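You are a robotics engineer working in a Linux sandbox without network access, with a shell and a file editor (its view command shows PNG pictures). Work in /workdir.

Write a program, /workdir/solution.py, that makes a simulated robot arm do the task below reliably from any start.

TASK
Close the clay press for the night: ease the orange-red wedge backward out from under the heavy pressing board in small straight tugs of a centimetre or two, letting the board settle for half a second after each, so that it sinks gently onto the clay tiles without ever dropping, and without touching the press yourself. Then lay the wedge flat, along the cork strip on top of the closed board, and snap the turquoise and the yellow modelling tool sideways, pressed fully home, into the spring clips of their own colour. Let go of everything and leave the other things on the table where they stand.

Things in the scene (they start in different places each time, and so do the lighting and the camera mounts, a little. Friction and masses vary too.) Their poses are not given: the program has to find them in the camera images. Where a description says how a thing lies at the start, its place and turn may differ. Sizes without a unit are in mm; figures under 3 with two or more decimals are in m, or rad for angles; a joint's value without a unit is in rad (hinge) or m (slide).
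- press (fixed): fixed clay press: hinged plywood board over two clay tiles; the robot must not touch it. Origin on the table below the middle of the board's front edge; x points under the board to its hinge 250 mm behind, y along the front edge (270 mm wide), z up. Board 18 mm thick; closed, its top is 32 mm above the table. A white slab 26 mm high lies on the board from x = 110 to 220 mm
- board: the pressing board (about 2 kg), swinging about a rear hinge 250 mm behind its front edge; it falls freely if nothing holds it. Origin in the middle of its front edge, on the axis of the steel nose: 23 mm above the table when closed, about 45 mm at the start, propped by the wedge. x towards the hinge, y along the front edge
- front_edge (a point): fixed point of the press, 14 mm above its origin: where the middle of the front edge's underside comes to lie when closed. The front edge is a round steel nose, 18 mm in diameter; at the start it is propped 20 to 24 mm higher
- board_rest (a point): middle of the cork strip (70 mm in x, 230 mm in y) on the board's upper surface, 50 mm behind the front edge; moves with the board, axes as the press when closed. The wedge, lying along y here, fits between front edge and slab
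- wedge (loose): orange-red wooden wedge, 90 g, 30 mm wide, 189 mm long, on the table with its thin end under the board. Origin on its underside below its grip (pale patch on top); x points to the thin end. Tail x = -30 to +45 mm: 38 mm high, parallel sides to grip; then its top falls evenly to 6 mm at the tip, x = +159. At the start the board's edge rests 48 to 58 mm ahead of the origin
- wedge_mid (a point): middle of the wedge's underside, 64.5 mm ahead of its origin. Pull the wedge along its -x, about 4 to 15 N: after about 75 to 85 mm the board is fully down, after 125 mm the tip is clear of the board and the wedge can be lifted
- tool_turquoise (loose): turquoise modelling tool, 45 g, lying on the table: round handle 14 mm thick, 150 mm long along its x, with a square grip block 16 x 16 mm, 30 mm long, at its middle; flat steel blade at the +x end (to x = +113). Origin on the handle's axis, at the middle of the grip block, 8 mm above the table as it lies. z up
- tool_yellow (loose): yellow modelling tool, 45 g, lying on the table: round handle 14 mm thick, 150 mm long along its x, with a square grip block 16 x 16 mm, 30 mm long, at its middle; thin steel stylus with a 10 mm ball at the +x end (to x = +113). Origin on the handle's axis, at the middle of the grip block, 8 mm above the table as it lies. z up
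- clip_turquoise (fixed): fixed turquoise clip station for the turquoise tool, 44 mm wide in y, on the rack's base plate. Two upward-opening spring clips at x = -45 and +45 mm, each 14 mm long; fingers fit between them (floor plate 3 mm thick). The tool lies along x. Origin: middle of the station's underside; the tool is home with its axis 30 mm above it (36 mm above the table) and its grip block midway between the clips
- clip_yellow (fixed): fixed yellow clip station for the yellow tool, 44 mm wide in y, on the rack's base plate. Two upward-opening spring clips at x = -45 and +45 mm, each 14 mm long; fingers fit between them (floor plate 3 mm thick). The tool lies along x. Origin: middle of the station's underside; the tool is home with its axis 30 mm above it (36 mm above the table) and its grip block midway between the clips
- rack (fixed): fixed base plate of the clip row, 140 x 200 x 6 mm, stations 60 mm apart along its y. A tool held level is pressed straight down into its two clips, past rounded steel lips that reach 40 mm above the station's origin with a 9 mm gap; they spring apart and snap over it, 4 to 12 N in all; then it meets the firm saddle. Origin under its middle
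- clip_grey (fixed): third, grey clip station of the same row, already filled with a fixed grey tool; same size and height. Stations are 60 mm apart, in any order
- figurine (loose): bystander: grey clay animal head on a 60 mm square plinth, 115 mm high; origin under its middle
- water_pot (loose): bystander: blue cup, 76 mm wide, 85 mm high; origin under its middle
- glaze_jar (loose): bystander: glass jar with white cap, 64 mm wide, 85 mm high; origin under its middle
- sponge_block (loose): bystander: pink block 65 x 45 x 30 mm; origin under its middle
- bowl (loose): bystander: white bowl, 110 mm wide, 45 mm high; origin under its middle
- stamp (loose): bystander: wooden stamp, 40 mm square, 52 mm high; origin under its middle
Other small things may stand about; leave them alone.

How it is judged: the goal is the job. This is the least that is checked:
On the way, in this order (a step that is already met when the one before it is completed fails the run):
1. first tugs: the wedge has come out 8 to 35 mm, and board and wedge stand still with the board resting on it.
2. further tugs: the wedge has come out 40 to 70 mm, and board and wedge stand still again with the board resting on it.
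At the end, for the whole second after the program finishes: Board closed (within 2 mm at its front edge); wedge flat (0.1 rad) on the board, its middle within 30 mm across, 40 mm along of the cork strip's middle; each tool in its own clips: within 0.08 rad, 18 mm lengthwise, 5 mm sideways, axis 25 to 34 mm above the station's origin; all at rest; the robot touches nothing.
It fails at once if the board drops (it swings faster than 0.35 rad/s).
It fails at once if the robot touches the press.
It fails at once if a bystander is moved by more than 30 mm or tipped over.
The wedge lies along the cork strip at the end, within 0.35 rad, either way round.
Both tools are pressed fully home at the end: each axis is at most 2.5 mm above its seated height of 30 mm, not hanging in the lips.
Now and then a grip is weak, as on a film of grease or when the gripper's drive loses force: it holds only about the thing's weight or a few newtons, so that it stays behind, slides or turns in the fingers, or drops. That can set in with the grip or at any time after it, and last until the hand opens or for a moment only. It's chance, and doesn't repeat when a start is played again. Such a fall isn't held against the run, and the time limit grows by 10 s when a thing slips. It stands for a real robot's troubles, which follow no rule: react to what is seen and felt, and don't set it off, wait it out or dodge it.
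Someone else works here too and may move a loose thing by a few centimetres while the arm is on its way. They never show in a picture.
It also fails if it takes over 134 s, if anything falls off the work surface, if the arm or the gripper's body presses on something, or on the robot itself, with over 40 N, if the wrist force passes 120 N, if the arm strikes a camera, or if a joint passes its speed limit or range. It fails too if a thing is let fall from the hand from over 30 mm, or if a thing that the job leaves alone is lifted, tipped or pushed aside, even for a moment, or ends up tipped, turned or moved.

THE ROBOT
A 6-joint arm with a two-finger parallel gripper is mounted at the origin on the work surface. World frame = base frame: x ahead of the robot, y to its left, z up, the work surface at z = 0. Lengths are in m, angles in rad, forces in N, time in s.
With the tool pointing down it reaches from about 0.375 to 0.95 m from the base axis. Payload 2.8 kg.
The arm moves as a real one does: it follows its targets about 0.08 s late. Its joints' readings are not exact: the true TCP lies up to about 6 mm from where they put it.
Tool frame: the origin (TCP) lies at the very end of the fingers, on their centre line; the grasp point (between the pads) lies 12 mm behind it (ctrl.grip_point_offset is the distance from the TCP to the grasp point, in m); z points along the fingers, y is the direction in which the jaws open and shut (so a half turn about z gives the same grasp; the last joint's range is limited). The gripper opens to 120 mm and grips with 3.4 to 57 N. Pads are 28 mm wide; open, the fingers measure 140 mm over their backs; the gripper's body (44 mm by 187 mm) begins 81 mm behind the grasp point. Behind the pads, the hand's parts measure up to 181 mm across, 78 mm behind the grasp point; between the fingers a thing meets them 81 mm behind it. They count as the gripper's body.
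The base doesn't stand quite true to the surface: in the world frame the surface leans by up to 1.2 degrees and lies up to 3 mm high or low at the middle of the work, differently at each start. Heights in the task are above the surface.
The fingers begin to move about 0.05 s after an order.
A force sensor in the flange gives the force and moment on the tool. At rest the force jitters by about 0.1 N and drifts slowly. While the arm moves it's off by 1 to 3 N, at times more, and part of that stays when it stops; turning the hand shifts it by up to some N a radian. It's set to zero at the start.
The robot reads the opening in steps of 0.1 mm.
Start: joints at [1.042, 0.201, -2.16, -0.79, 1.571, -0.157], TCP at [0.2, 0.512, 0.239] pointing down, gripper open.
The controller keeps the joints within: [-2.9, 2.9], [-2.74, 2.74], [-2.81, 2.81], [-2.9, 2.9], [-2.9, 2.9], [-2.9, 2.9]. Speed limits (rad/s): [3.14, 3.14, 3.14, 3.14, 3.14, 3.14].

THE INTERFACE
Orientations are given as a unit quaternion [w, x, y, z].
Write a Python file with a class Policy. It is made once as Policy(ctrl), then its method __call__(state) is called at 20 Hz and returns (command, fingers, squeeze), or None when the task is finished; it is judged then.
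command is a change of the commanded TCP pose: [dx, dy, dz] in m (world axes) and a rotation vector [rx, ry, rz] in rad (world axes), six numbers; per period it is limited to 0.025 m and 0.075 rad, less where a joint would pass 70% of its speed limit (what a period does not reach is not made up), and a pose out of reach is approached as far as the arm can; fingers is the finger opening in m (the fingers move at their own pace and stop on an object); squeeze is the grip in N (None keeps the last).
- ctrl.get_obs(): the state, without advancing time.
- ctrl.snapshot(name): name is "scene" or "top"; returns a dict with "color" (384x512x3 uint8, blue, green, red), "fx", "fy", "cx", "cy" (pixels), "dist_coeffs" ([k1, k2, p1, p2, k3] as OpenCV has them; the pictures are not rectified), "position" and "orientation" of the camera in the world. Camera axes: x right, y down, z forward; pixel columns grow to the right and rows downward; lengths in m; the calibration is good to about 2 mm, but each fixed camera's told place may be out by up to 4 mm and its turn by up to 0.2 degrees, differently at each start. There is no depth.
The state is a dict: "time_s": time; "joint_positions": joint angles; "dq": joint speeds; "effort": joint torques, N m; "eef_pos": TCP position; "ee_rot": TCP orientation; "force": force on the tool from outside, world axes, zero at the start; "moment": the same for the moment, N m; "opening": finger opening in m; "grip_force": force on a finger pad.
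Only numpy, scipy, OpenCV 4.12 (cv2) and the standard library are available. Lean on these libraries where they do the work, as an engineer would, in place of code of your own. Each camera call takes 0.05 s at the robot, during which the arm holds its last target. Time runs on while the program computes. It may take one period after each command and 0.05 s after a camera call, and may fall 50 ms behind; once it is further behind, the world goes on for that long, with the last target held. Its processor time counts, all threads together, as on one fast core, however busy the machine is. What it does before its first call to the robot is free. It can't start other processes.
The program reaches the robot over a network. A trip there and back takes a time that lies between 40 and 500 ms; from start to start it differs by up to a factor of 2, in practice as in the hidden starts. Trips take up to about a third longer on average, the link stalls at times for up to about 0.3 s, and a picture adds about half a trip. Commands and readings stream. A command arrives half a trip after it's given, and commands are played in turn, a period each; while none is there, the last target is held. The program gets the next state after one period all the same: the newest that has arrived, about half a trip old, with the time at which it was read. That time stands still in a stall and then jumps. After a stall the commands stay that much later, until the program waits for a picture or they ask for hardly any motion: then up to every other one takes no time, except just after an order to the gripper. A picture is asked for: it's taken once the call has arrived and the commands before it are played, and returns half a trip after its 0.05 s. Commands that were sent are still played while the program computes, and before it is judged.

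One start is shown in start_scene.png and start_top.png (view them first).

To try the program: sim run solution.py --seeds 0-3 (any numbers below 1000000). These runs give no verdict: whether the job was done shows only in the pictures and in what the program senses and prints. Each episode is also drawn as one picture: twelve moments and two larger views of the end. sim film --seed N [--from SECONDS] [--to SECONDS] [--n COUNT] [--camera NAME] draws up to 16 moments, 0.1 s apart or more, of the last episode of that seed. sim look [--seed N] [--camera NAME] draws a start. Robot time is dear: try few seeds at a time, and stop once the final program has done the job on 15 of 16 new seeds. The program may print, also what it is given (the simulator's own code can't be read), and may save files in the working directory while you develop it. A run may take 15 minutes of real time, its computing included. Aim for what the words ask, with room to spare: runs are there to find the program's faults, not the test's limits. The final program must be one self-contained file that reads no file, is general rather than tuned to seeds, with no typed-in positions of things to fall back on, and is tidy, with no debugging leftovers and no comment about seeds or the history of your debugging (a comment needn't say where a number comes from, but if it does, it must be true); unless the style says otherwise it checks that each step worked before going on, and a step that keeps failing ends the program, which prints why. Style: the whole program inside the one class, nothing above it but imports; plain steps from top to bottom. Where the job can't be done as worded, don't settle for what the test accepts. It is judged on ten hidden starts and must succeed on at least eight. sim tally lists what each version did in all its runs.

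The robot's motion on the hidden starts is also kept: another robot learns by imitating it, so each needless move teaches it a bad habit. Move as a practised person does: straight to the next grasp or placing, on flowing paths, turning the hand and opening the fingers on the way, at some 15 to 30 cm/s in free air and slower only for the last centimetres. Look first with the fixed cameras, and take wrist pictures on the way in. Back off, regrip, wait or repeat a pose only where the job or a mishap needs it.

View /workdir/start_scene.png

View /workdir/start_top.png

```bash
cd /workdir; ls -la; sim --help; sim run --help; sim look --help; sim film --help; nproc; python3 -c "import cv2,scipy,numpy;print(cv2.__version__,scipy.__version__,numpy.__version__)"
```

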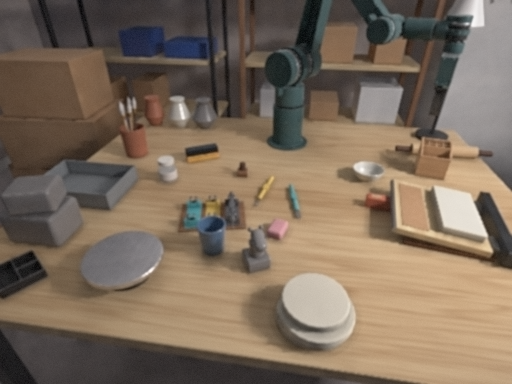

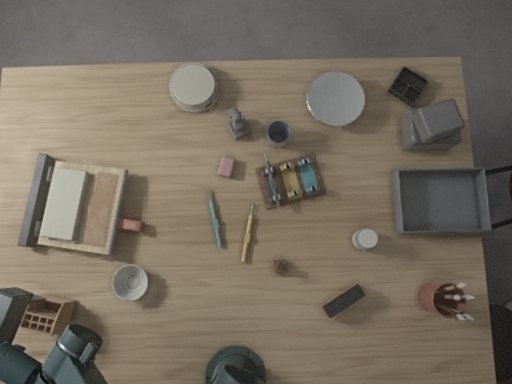

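```text
total 504
drwxr-xr-x  3 agent agent   4096 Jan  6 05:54 .
drwxr-xr-x 23 root  root    4096 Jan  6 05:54 ..
drwxr-xr-x  2 agent agent   4096 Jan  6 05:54 pics
-rw-r--r--  1 agent agent 254209 Jan  1  1970 start_scene.png
-rw-r--r--  1 agent agent 243023 Jan  1  1970 start_top.png
usage: sim [-h] {run,look,film,tally} ...

positional arguments:
  {run,look,film,tally}

options:
  -h, --help            show this help message and exit
usage: sim run [-h] [--seeds SEEDS] [--film] program

positional arguments:
  program

options:
  -h, --help     show this help message and exit
  --seeds SEEDS
  --film
usage: sim look [-h] [--seed SEED] [--camera CAMERA]

options:
  -h, --help       show this help message and exit
  --seed SEED
  --camera CAMERA
usage: sim film [-h] [--seed SEED] [--from START] [--to STOP] [--n N]
                [--camera CAMERA]

options:
  -h, --help       show this help message and exit
  --seed SEED
  --from START
  --to STOP
  --n N
  --camera CAMERA
4
4.12.0 1.16.1 2.3.5
```

```bash
cd /workdir; mkdir -p data; cat > grab.py <<'E'
import numpy as np, pickle, os, time
class Policy:
    def __init__(s, ctrl):
        s.c=ctrl
    def __call__(s, st):
        d={'st':st}
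        for n in ('top','scene'):
            d[n]=s.c.snapshot(n); print(n,s.c.get_obs()['time_s'],{k:v for k,v in d[n].items() if k!='color'})
        for n in ('top','scene'):
            d[n+'2']=s.c.snapshot(n)
        print(st, s.c.grip_point_offset, [a for a in dir(s.c) if not a.startswith('_')])
        pickle.dump(d,open('data/g_%.4f.pkl'%d['top']['position'][0],'wb'))
        return None
E
time sim run grab.py --seeds 0-3; ls data pics; sim look --seed 5; ls pics
```

```text
seed 0: ran (3.15 s)
  peaks (forces smoothed over 0.04 s; joint_speed as a share of its limit): {'wrist_N': 0.24, 'joint_speed': 0.0}
  printed:
    top 0.3167 {'fx': 421.10092998579444, 'fy': 421.10092998579444, 'cx': 255.3050976704562, 'cy': 192.9807467385775, 'dist_coeffs': array([-0.03844488,  0.        ,  0.        ,  0.        ,  0.        ]), 'position': array([ 0.32426026, -0.08223791,  1.33443593]), 'orientation': array([ 0.06338202, -0.70216762,  0.70689198, -0.05698321])}
    scene 0.8083 {'fx': 326.1816471842074, 'fy': 326.1816471842074, 'cx': 252.2070035496421, 'cy': 192.66893262550835, 'dist_coeffs': array([0.00704425, 0.        , 0.        , 0.        , 0.        ]), 'position': array([1.36786168, 0.0735    , 0.6403236 ]), 'orientation': array([-0.30602334,  0.56935849,  0.67816306, -0.34967912])}
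    {'time_s': 0.0, 'joint_positions': array([ 1.04159407,  0.20094659, -2.16695208, -0.78567102,  1.57081441,
           -0.15741064]), 'dq': array([-1.61746144e-04,  3.36467496e-04, -2.00815633e-03,  1.12441162e-04,
           -1.73098325e-03, -6.24808922e-05]), 'effort': array([-1.27863057e-01, -4.15965595e+01,  1.52246176e+01, -3.83066039e+00,
           -1.11462698e-02,  9.95332375e-03]), 'eef_pos': array([0.1975501 , 0.50859499, 0.23445947]), 'ee_rot': array([ 0.00243715,  0.82560305,  0.56422242, -0.00516999]), 'force': array([0., 0., 0.]), 'moment': array([-3.82165128e-05, -5.37718544e-04,  3.25271539e-04]), 'grip_force': 0.0, 'opening': 0.12006} 0.0115 ['MotionError', 'get_obs', 'grip_point_offset', 'snapshot']
seed 1: ran (2.96 s)
  peaks (forces smoothed over 0.04 s; joint_speed as a share of its limit): {'wrist_N': 0.13, 'joint_speed': 0.0}
  printed:
    top 0.275 {'fx': 421.10092998579444, 'fy': 421.10092998579444, 'cx': 255.3050976704562, 'cy': 192.9807467385775, 'dist_coeffs': array([-0.03844488,  0.        ,  0.        ,  0.        ,  0.        ]), 'position': array([ 0.33123672, -0.05607789,  1.357962  ]), 'orientation': array([ 0.0571889 , -0.69766228,  0.71187052, -0.05689577])}
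    scene 0.7167 {'fx': 326.1816471842074, 'fy': 326.1816471842074, 'cx': 252.2070035496421, 'cy': 192.66893262550835, 'dist_coeffs': array([0.00704425, 0.        , 0.        , 0.        , 0.        ]), 'position': array([1.37937098, 0.05927217, 0.58581661]), 'orientation': array([-0.32194873,  0.57627021,  0.65888617, -0.36073629])}
    {'time_s': 0.0, 'joint_positions': array([ 1.04169321,  0.20553357, -2.16070427, -0.78561481,  1.57083672,
           -0.15739658]), 'dq': array([ 0.00037349,  0.00045063, -0.00142561,  0.00114833,  0.00164746,
            0.00017516]), 'effort': array([-4.02667426e-01, -2.29815450e+01,  2.38229086e+01, -3.88844309e+00,
            7.92328759e-03,  2.31028433e-02]), 'eef_pos': array([0.19886323, 0.5109572 , 0.23481658]), 'ee_rot': array([ 0.00208407,  0.82558259,  0.56425991, -0.00444948]), 'force': array([0., 0., 0.]), 'moment': array([0.00623246, 0.00415474, 0.00234846]), 'grip_force': 0.0, 'opening': 0.12006} 0.0115 ['MotionError', 'get_obs', 'grip_point_offset', 'snapshot']
seed 2: ran (2.93 s)
  peaks (forces smoothed over 0.04 s; joint_speed as a share of its limit): {'wrist_N': 0.04, 'joint_speed': 0.0}
  printed:
    top 0.3 {'fx': 421.10092998579444, 'fy': 421.10092998579444, 'cx': 255.3050976704562, 'cy': 192.9807467385775, 'dist_coeffs': array([-0.03844488,  0.        ,  0.        ,  0.        ,  0.        ]), 'position': array([ 0.31366749, -0.0584828 ,  1.35635011]), 'orientation': array([-0.05900517,  0.70983096, -0.69877686,  0.06610059])}
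    scene 0.7 {'fx': 326.1816471842074, 'fy': 326.1816471842074, 'cx': 252.2070035496421, 'cy': 192.66893262550835, 'dist_coeffs': array([0.00704425, 0.        , 0.        , 0.        , 0.        ]), 'position': array([1.38537562, 0.07647564, 0.6285067 ]), 'orientation': array([-0.29882095,  0.57128367,  0.67459947, -0.35952267])}
    {'time_s': 0.0, 'joint_positions': array([ 1.04161027,  0.20076912, -2.16064124, -0.78565608,  1.57082673,
           -0.15739374]), 'dq': array([-0.00105682, -0.00090229,  0.00130029, -0.00112323, -0.00074238,
           -0.00066556]), 'effort': array([-2.67317285e-02, -4.11206817e+01,  2.35850330e+01, -3.88227128e+00,
           -6.78401433e-03, -1.77715555e-02]), 'eef_pos': array([0.19915422, 0.51136105, 0.23743453]), 'ee_rot': array([ 0.00104688,  0.82561419,  0.56422962, -0.00224713]), 'force': array([0., 0., 0.]), 'moment': array([-9.56753887e-05,  9.05440809e-04,  6.82786985e-04]), 'grip_force': 0.0, 'opening': 0.12006} 0.0115 ['MotionError', 'get_obs', 'grip_point_offset', 'snapshot']
seed 3: ran (3.3 s)
  peaks (forces smoothed over 0.04 s; joint_speed as a share of its limit): {'wrist_N': 0.26, 'joint_speed': 0.0}
  printed:
    top 0.3417 {'fx': 421.10092998579444, 'fy': 421.10092998579444, 'cx': 255.3050976704562, 'cy': 192.9807467385775, 'dist_coeffs': array([-0.03844488,  0.        ,  0.        ,  0.        ,  0.        ]), 'position': array([ 0.30479397, -0.06438091,  1.35220931]), 'orientation': array([-0.06385391,  0.71243599, -0.69671487,  0.05427737])}
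    scene 0.8417 {'fx': 326.1816471842074, 'fy': 326.1816471842074, 'cx': 252.2070035496421, 'cy': 192.66893262550835, 'dist_coeffs': array([0.00704425, 0.        , 0.        , 0.        , 0.        ]), 'position': array([1.37360032, 0.06563395, 0.64043046]), 'orientation': array([-0.2969219 ,  0.57704725,  0.67523092, -0.3505953 ])}
    {'time_s': 0.0, 'joint_positions': array([ 1.04144787,  0.20095021, -2.16691845, -0.78567029,  1.57072213,
           -0.15739981]), 'dq': array([-0.00104778,  0.00092787, -0.00089789,  0.0001622 , -0.00124794,
           -0.0007292 ]), 'effort': array([ 4.45885720e-01, -4.18379087e+01,  1.51247146e+01, -3.79534770e+00,
            3.21851548e-02, -3.48599326e-03]), 'eef_pos': array([0.19765191, 0.50856916, 0.23447268]), 'ee_rot': array([ 0.00247224,  0.82564726,  0.56415786, -0.00513718]), 'force': array([0., 0., 0.]), 'moment': array([-0.00490647,  0.00076849,  0.00374033]), 'grip_force': 0.0, 'opening': 0.12006} 0.0115 ['MotionError', 'get_obs', 'grip_point_offset', 'snapshot']
4 run
data:
g_0.3048.pkl
g_0.3137.pkl
g_0.3243.pkl
g_0.3312.pkl

pics:
picture: /workdir/pics/look_1.png
look_1.png

real	0m7.528s
user	0m0.040s
sys	0m0.004s
```

```bash
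cd /workdir; cat > grab.py <<'E'
import numpy as np, pickle, os
class Policy:
    def __init__(s, ctrl):
        s.c=ctrl
    def __call__(s, st):
        d={'st':st}
        for n in ('top','scene'):
            d[n]=s.c.snapshot(n)
        f='data/g_%.4f.pkl'%d['top']['position'][0]
        pickle.dump(d,open(f,'wb')); print(f)
        return None
E
mv data/g_0.3243.pkl data/s0.pkl; mv data/g_0.3312.pkl data/s1.pkl; mv data/g_0.3137.pkl data/s2.pkl; mv data/g_0.3048.pkl data/s3.pkl
for s in 4 5 6 7 8 9 10 11; do sim run grab.py --seeds $s >/dev/null; mv data/g_*.pkl data/s$s.pkl; done
cat > v.py <<'E'
import pickle,cv2,numpy as np
D=[pickle.load(open(f'data/s{i}.pkl','rb')) for i in range(12)]
for n in('top','scene'):
    cv2.imwrite(f'pics/all_{n}.png',np.vstack([np.hstack([D[r*3+c][n]['color'] for c in range(3)]) for r in range(4)]))
E
python3 v.py; sim tally; python3 -c "import cv2;print(cv2.imread('pics/look_1.png').shape)"
```

View /workdir/pics/all_top.png

View /workdir/pics/all_scene.png

```text
version 1, grab.py: 4 runs, on seeds 0-3; peak wrist force 0 N, highest fall 0 mm, largest shift of a thing to be left alone 0 mm
version 2, grab.py: 8 runs, on seeds 4-11; peak wrist force 1 N, highest fall 0 mm, largest shift of a thing to be left alone 0 mm
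The program as it stands hasn't run.
(384, 512, 3)
```

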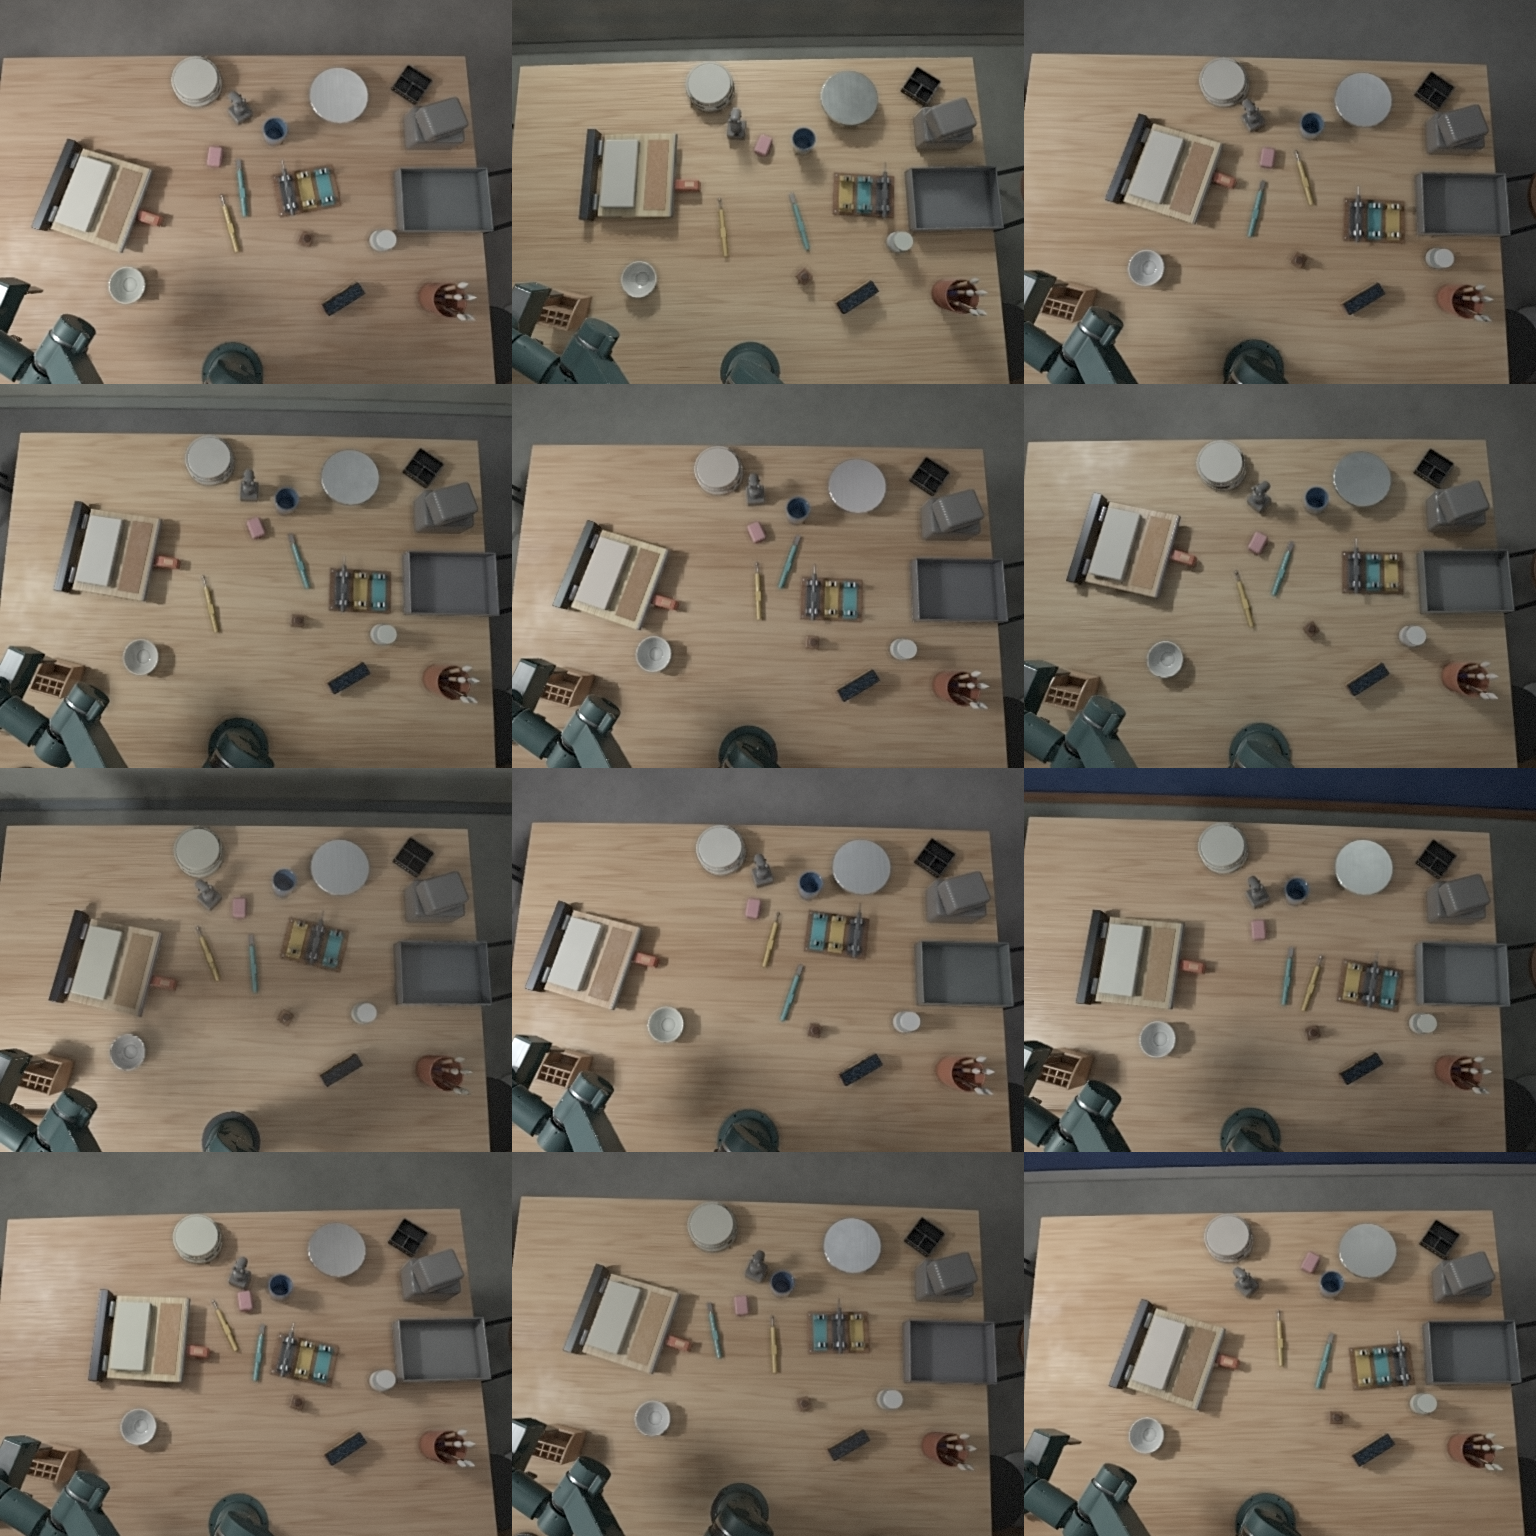

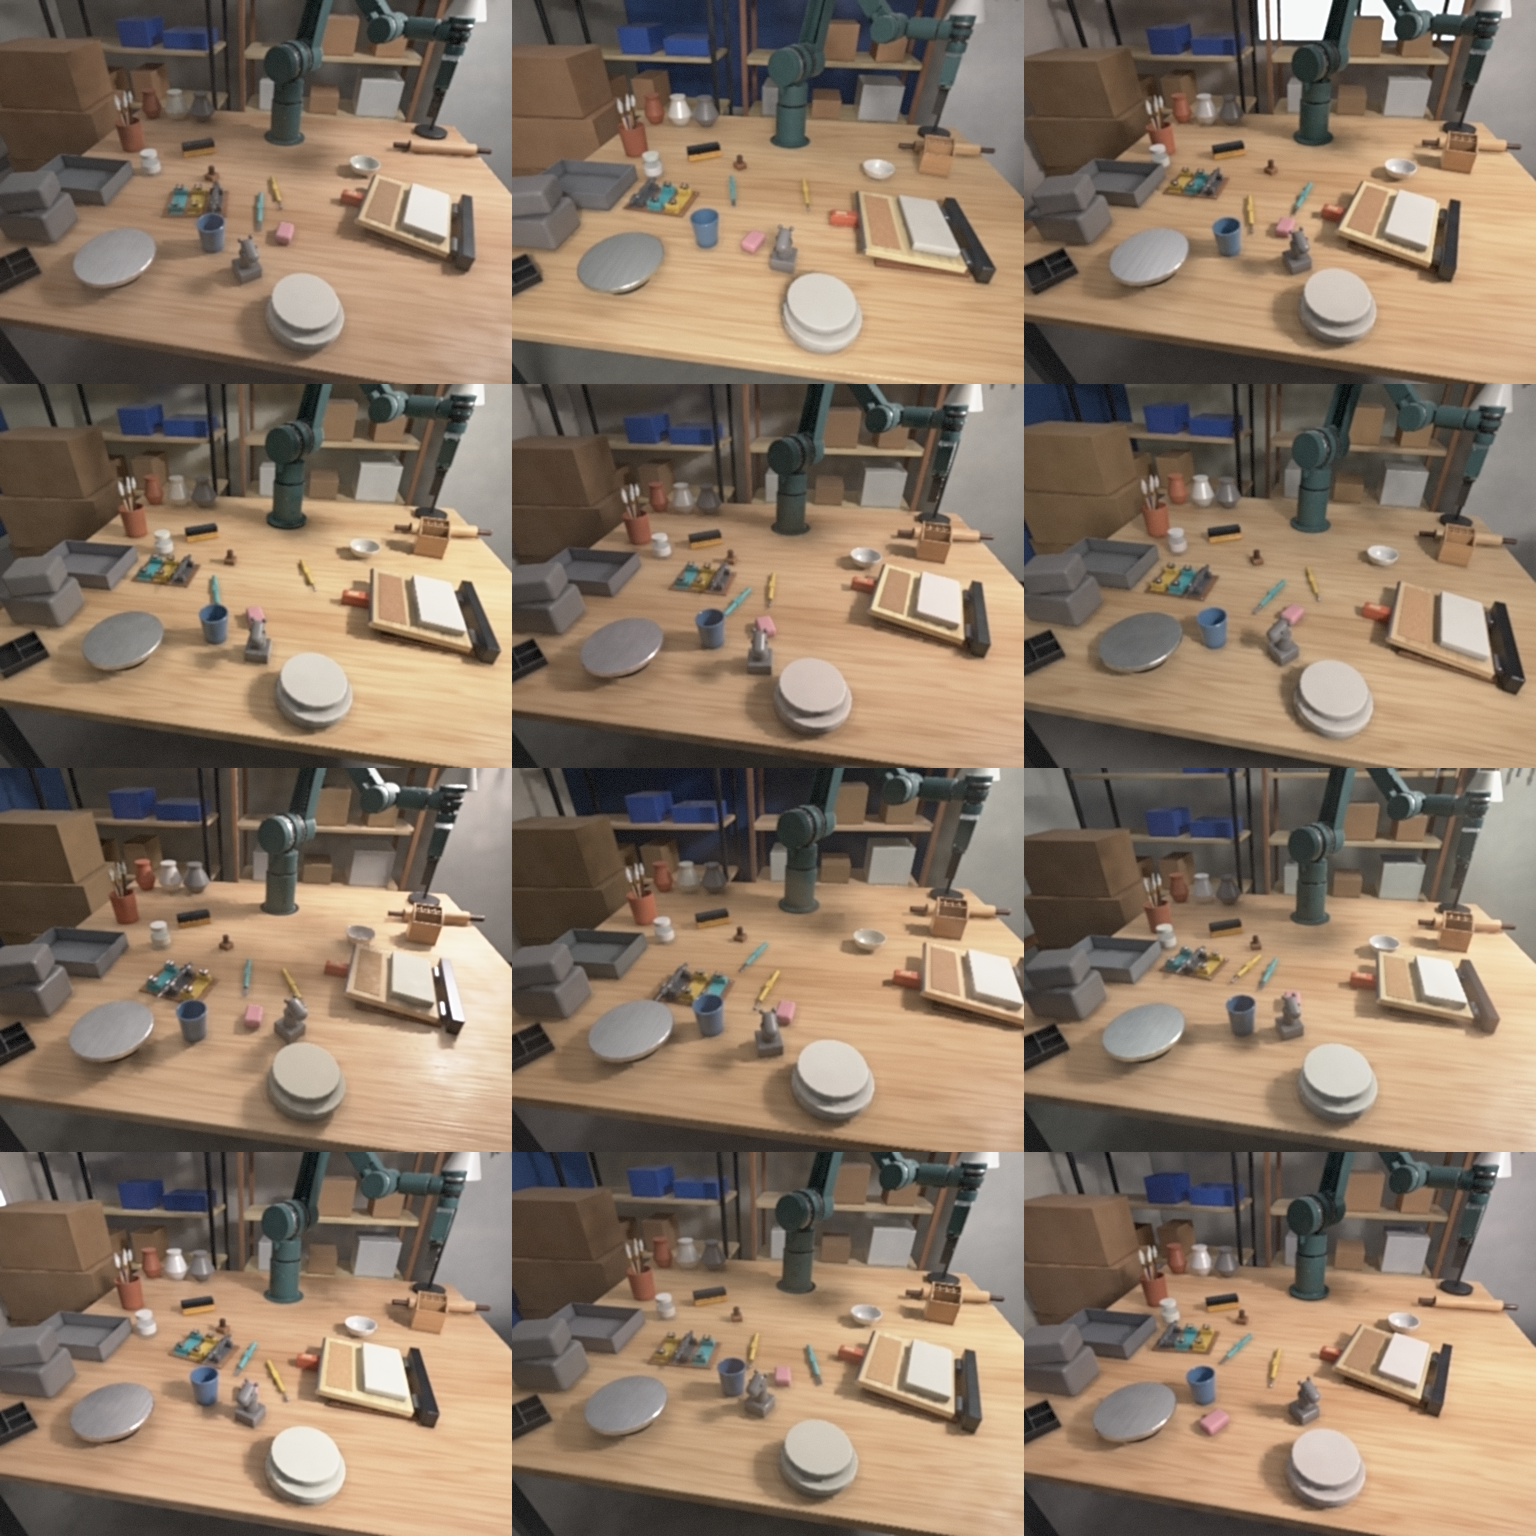

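```bash
cd /workdir; cat > lib.py <<'E'
import pickle,cv2,numpy as np
from scipy.spatial.transform import Rotation as R
def load(i): return pickle.load(open(f'data/s{i}.pkl','rb'))
def proj(c,P):
    Rm=R.from_quat(c['orientation'],scalar_first=True).as_matrix()
    q=(P-c['position'])@Rm; xy=q[...,:2]/q[...,2:]
    xy=xy*(1+c['dist_coeffs'][0]*(xy**2).sum(-1,keepdims=True))
    return xy*[c['fx'],c['fy']]+[c['cx'],c['cy']]
def ortho(c,x0,x1,y0,y1,z,res):
    X,Y=np.meshgrid(np.arange(x1,x0,-res),np.arange(y1,y0,-res),indexing='ij')
    uv=proj(c,np.stack([X,Y,0*X+z],-1)).astype(np.float32)
    return cv2.remap(c['color'],uv[...,0],uv[...,1],cv2.INTER_CUBIC)
E
python3 -c "
from lib import *
cv2.imwrite('pics/a.png',np.vstack([ortho(load(i)['top'],.35,.8,-.55,.55,.02,.0007) for i in (1,6,9)]))
cv2.imwrite('pics/b.png',np.vstack([cv2.resize(load(i)['scene']['color'][150:290,100:500],None,fx=4,fy=4,interpolation=cv2.INTER_CUBIC) for i in (1,6,9)]))
"
```

View /workdir/pics/a.png

View /workdir/pics/b.png

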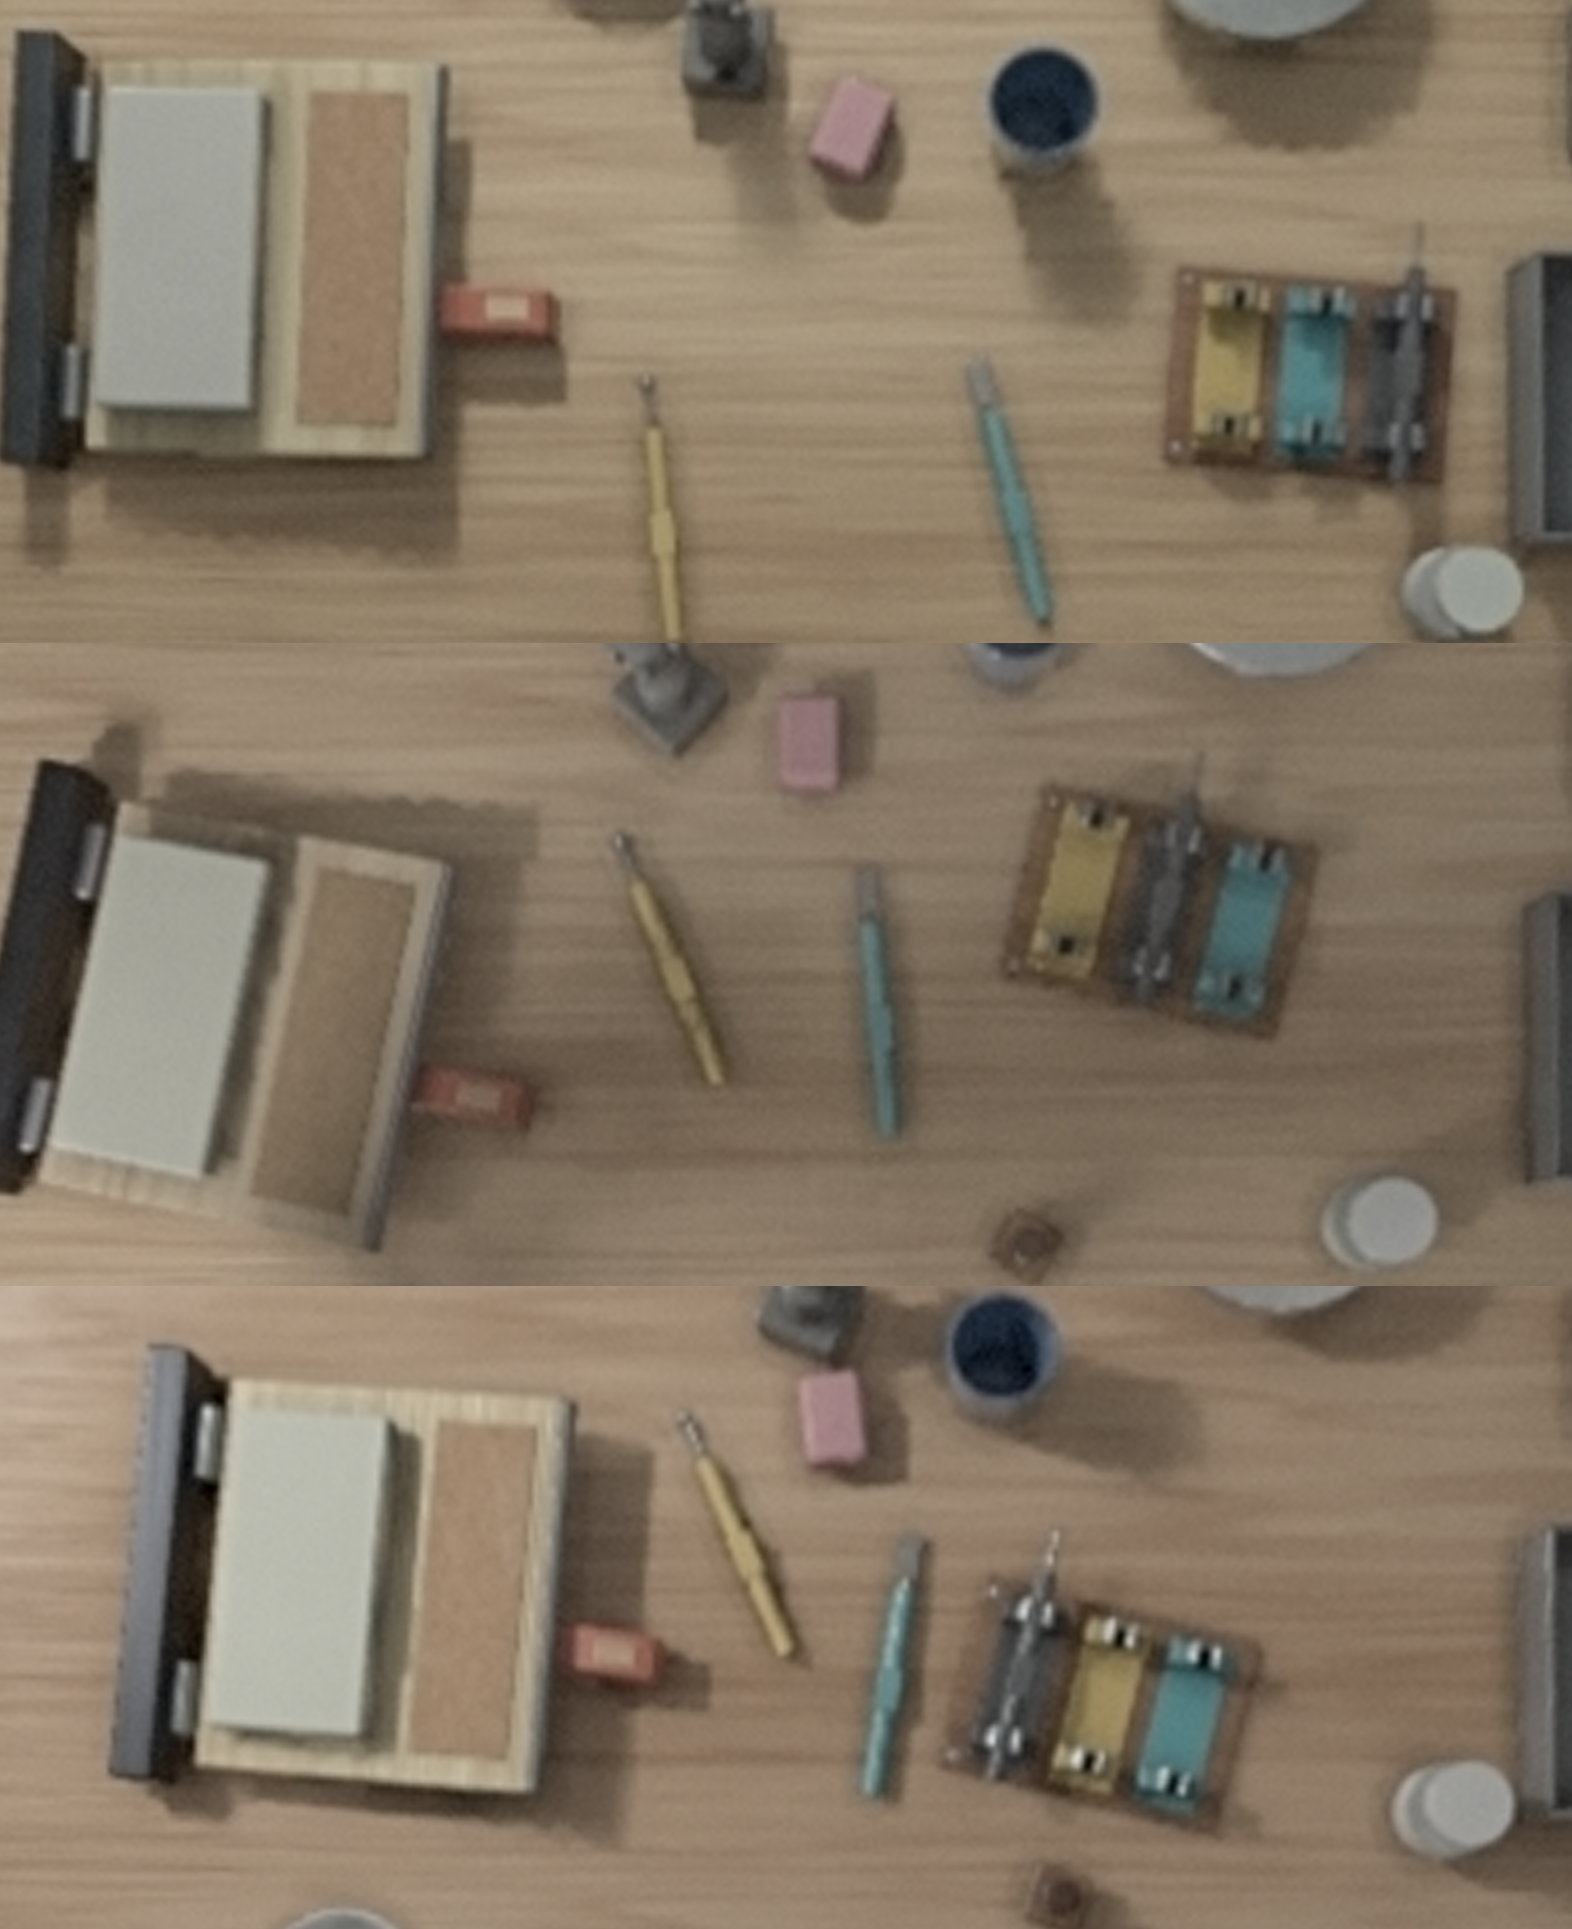

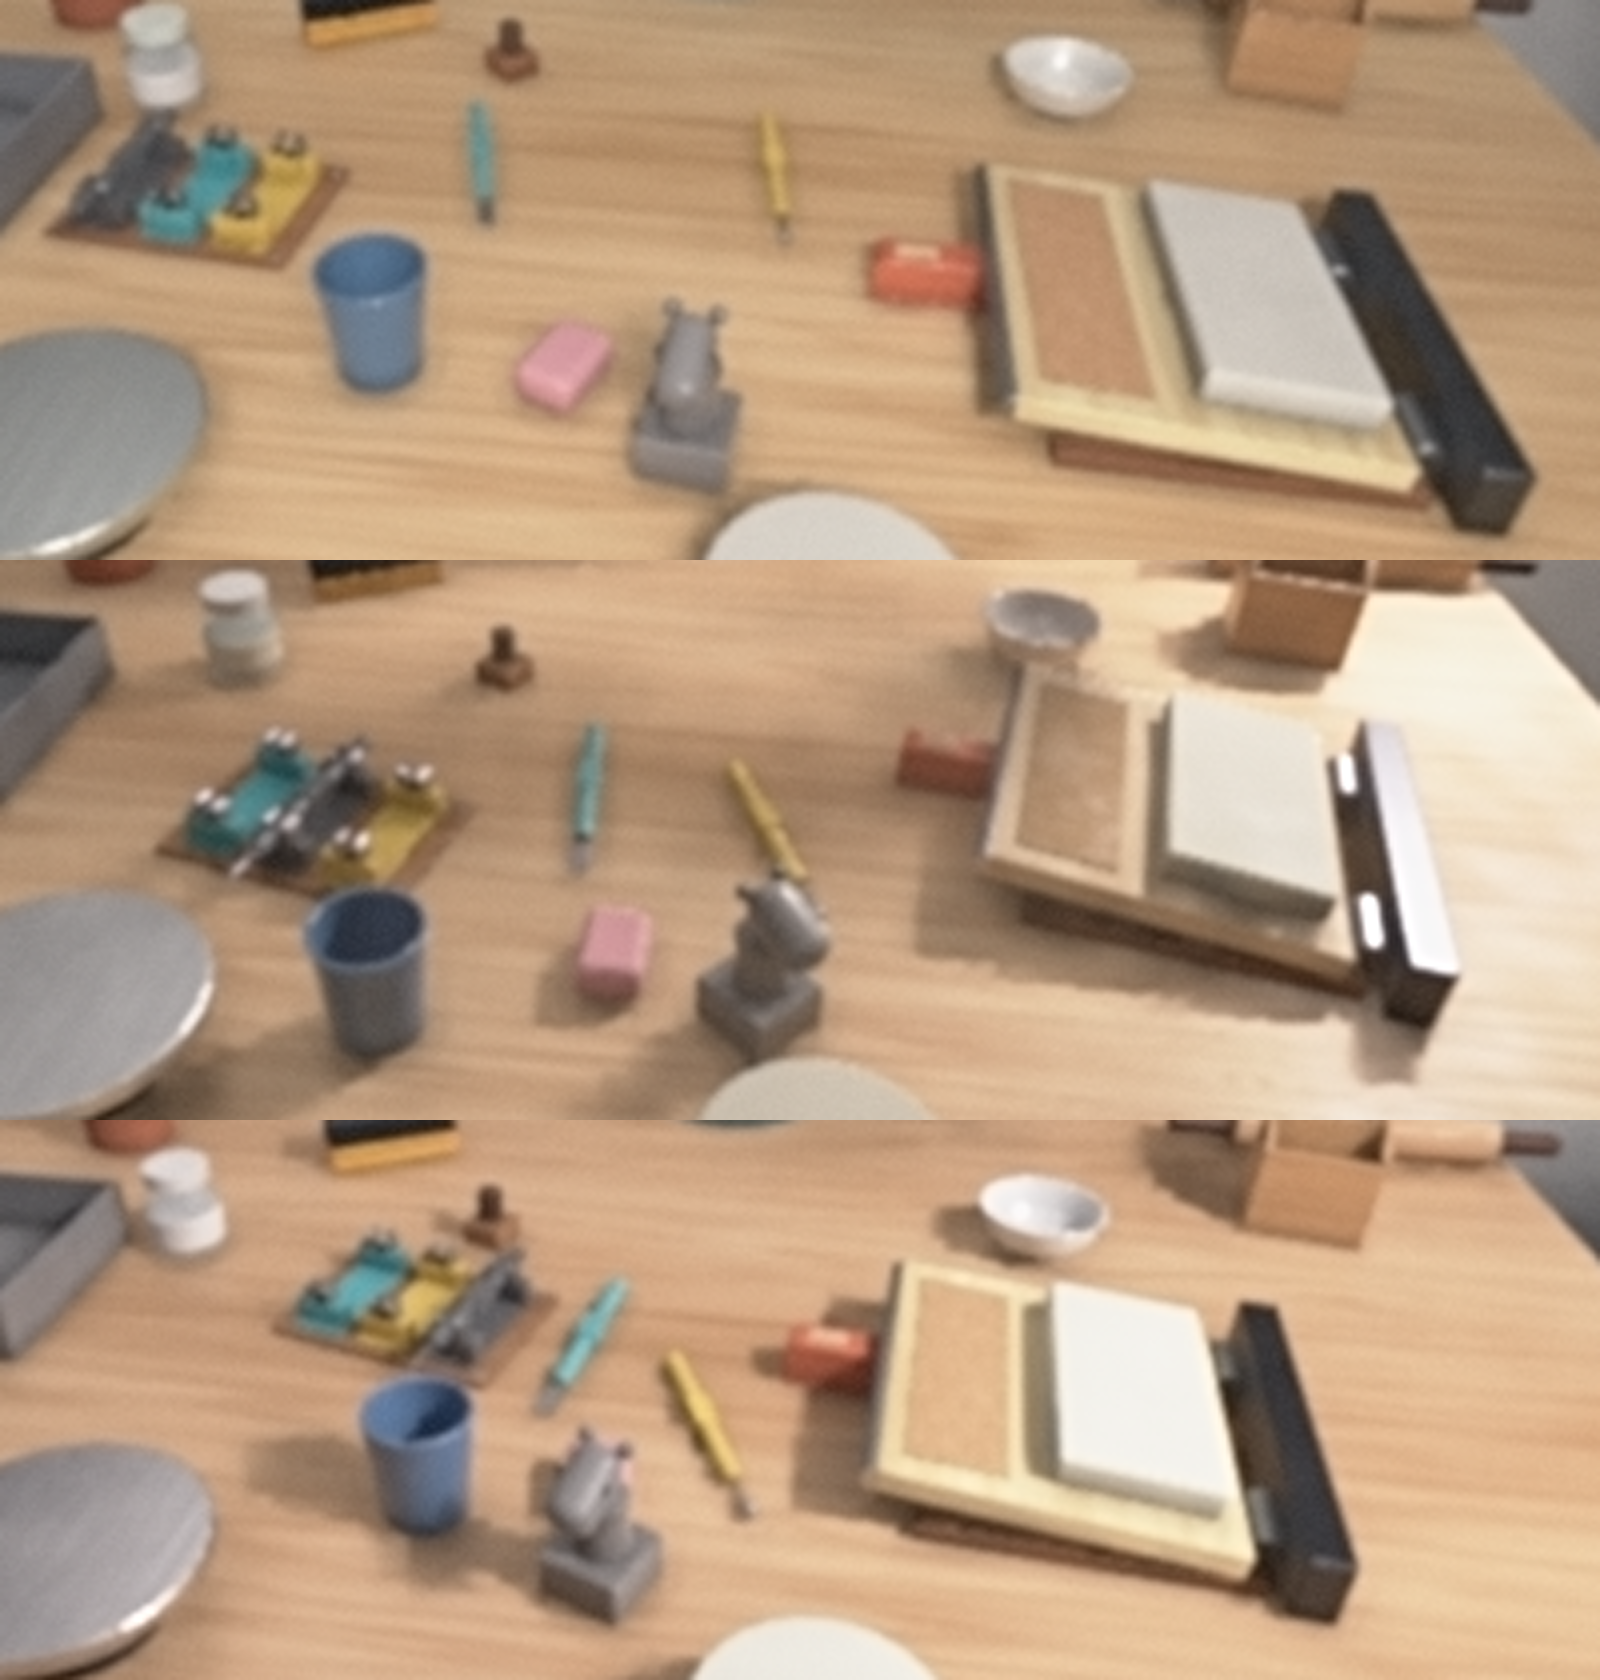

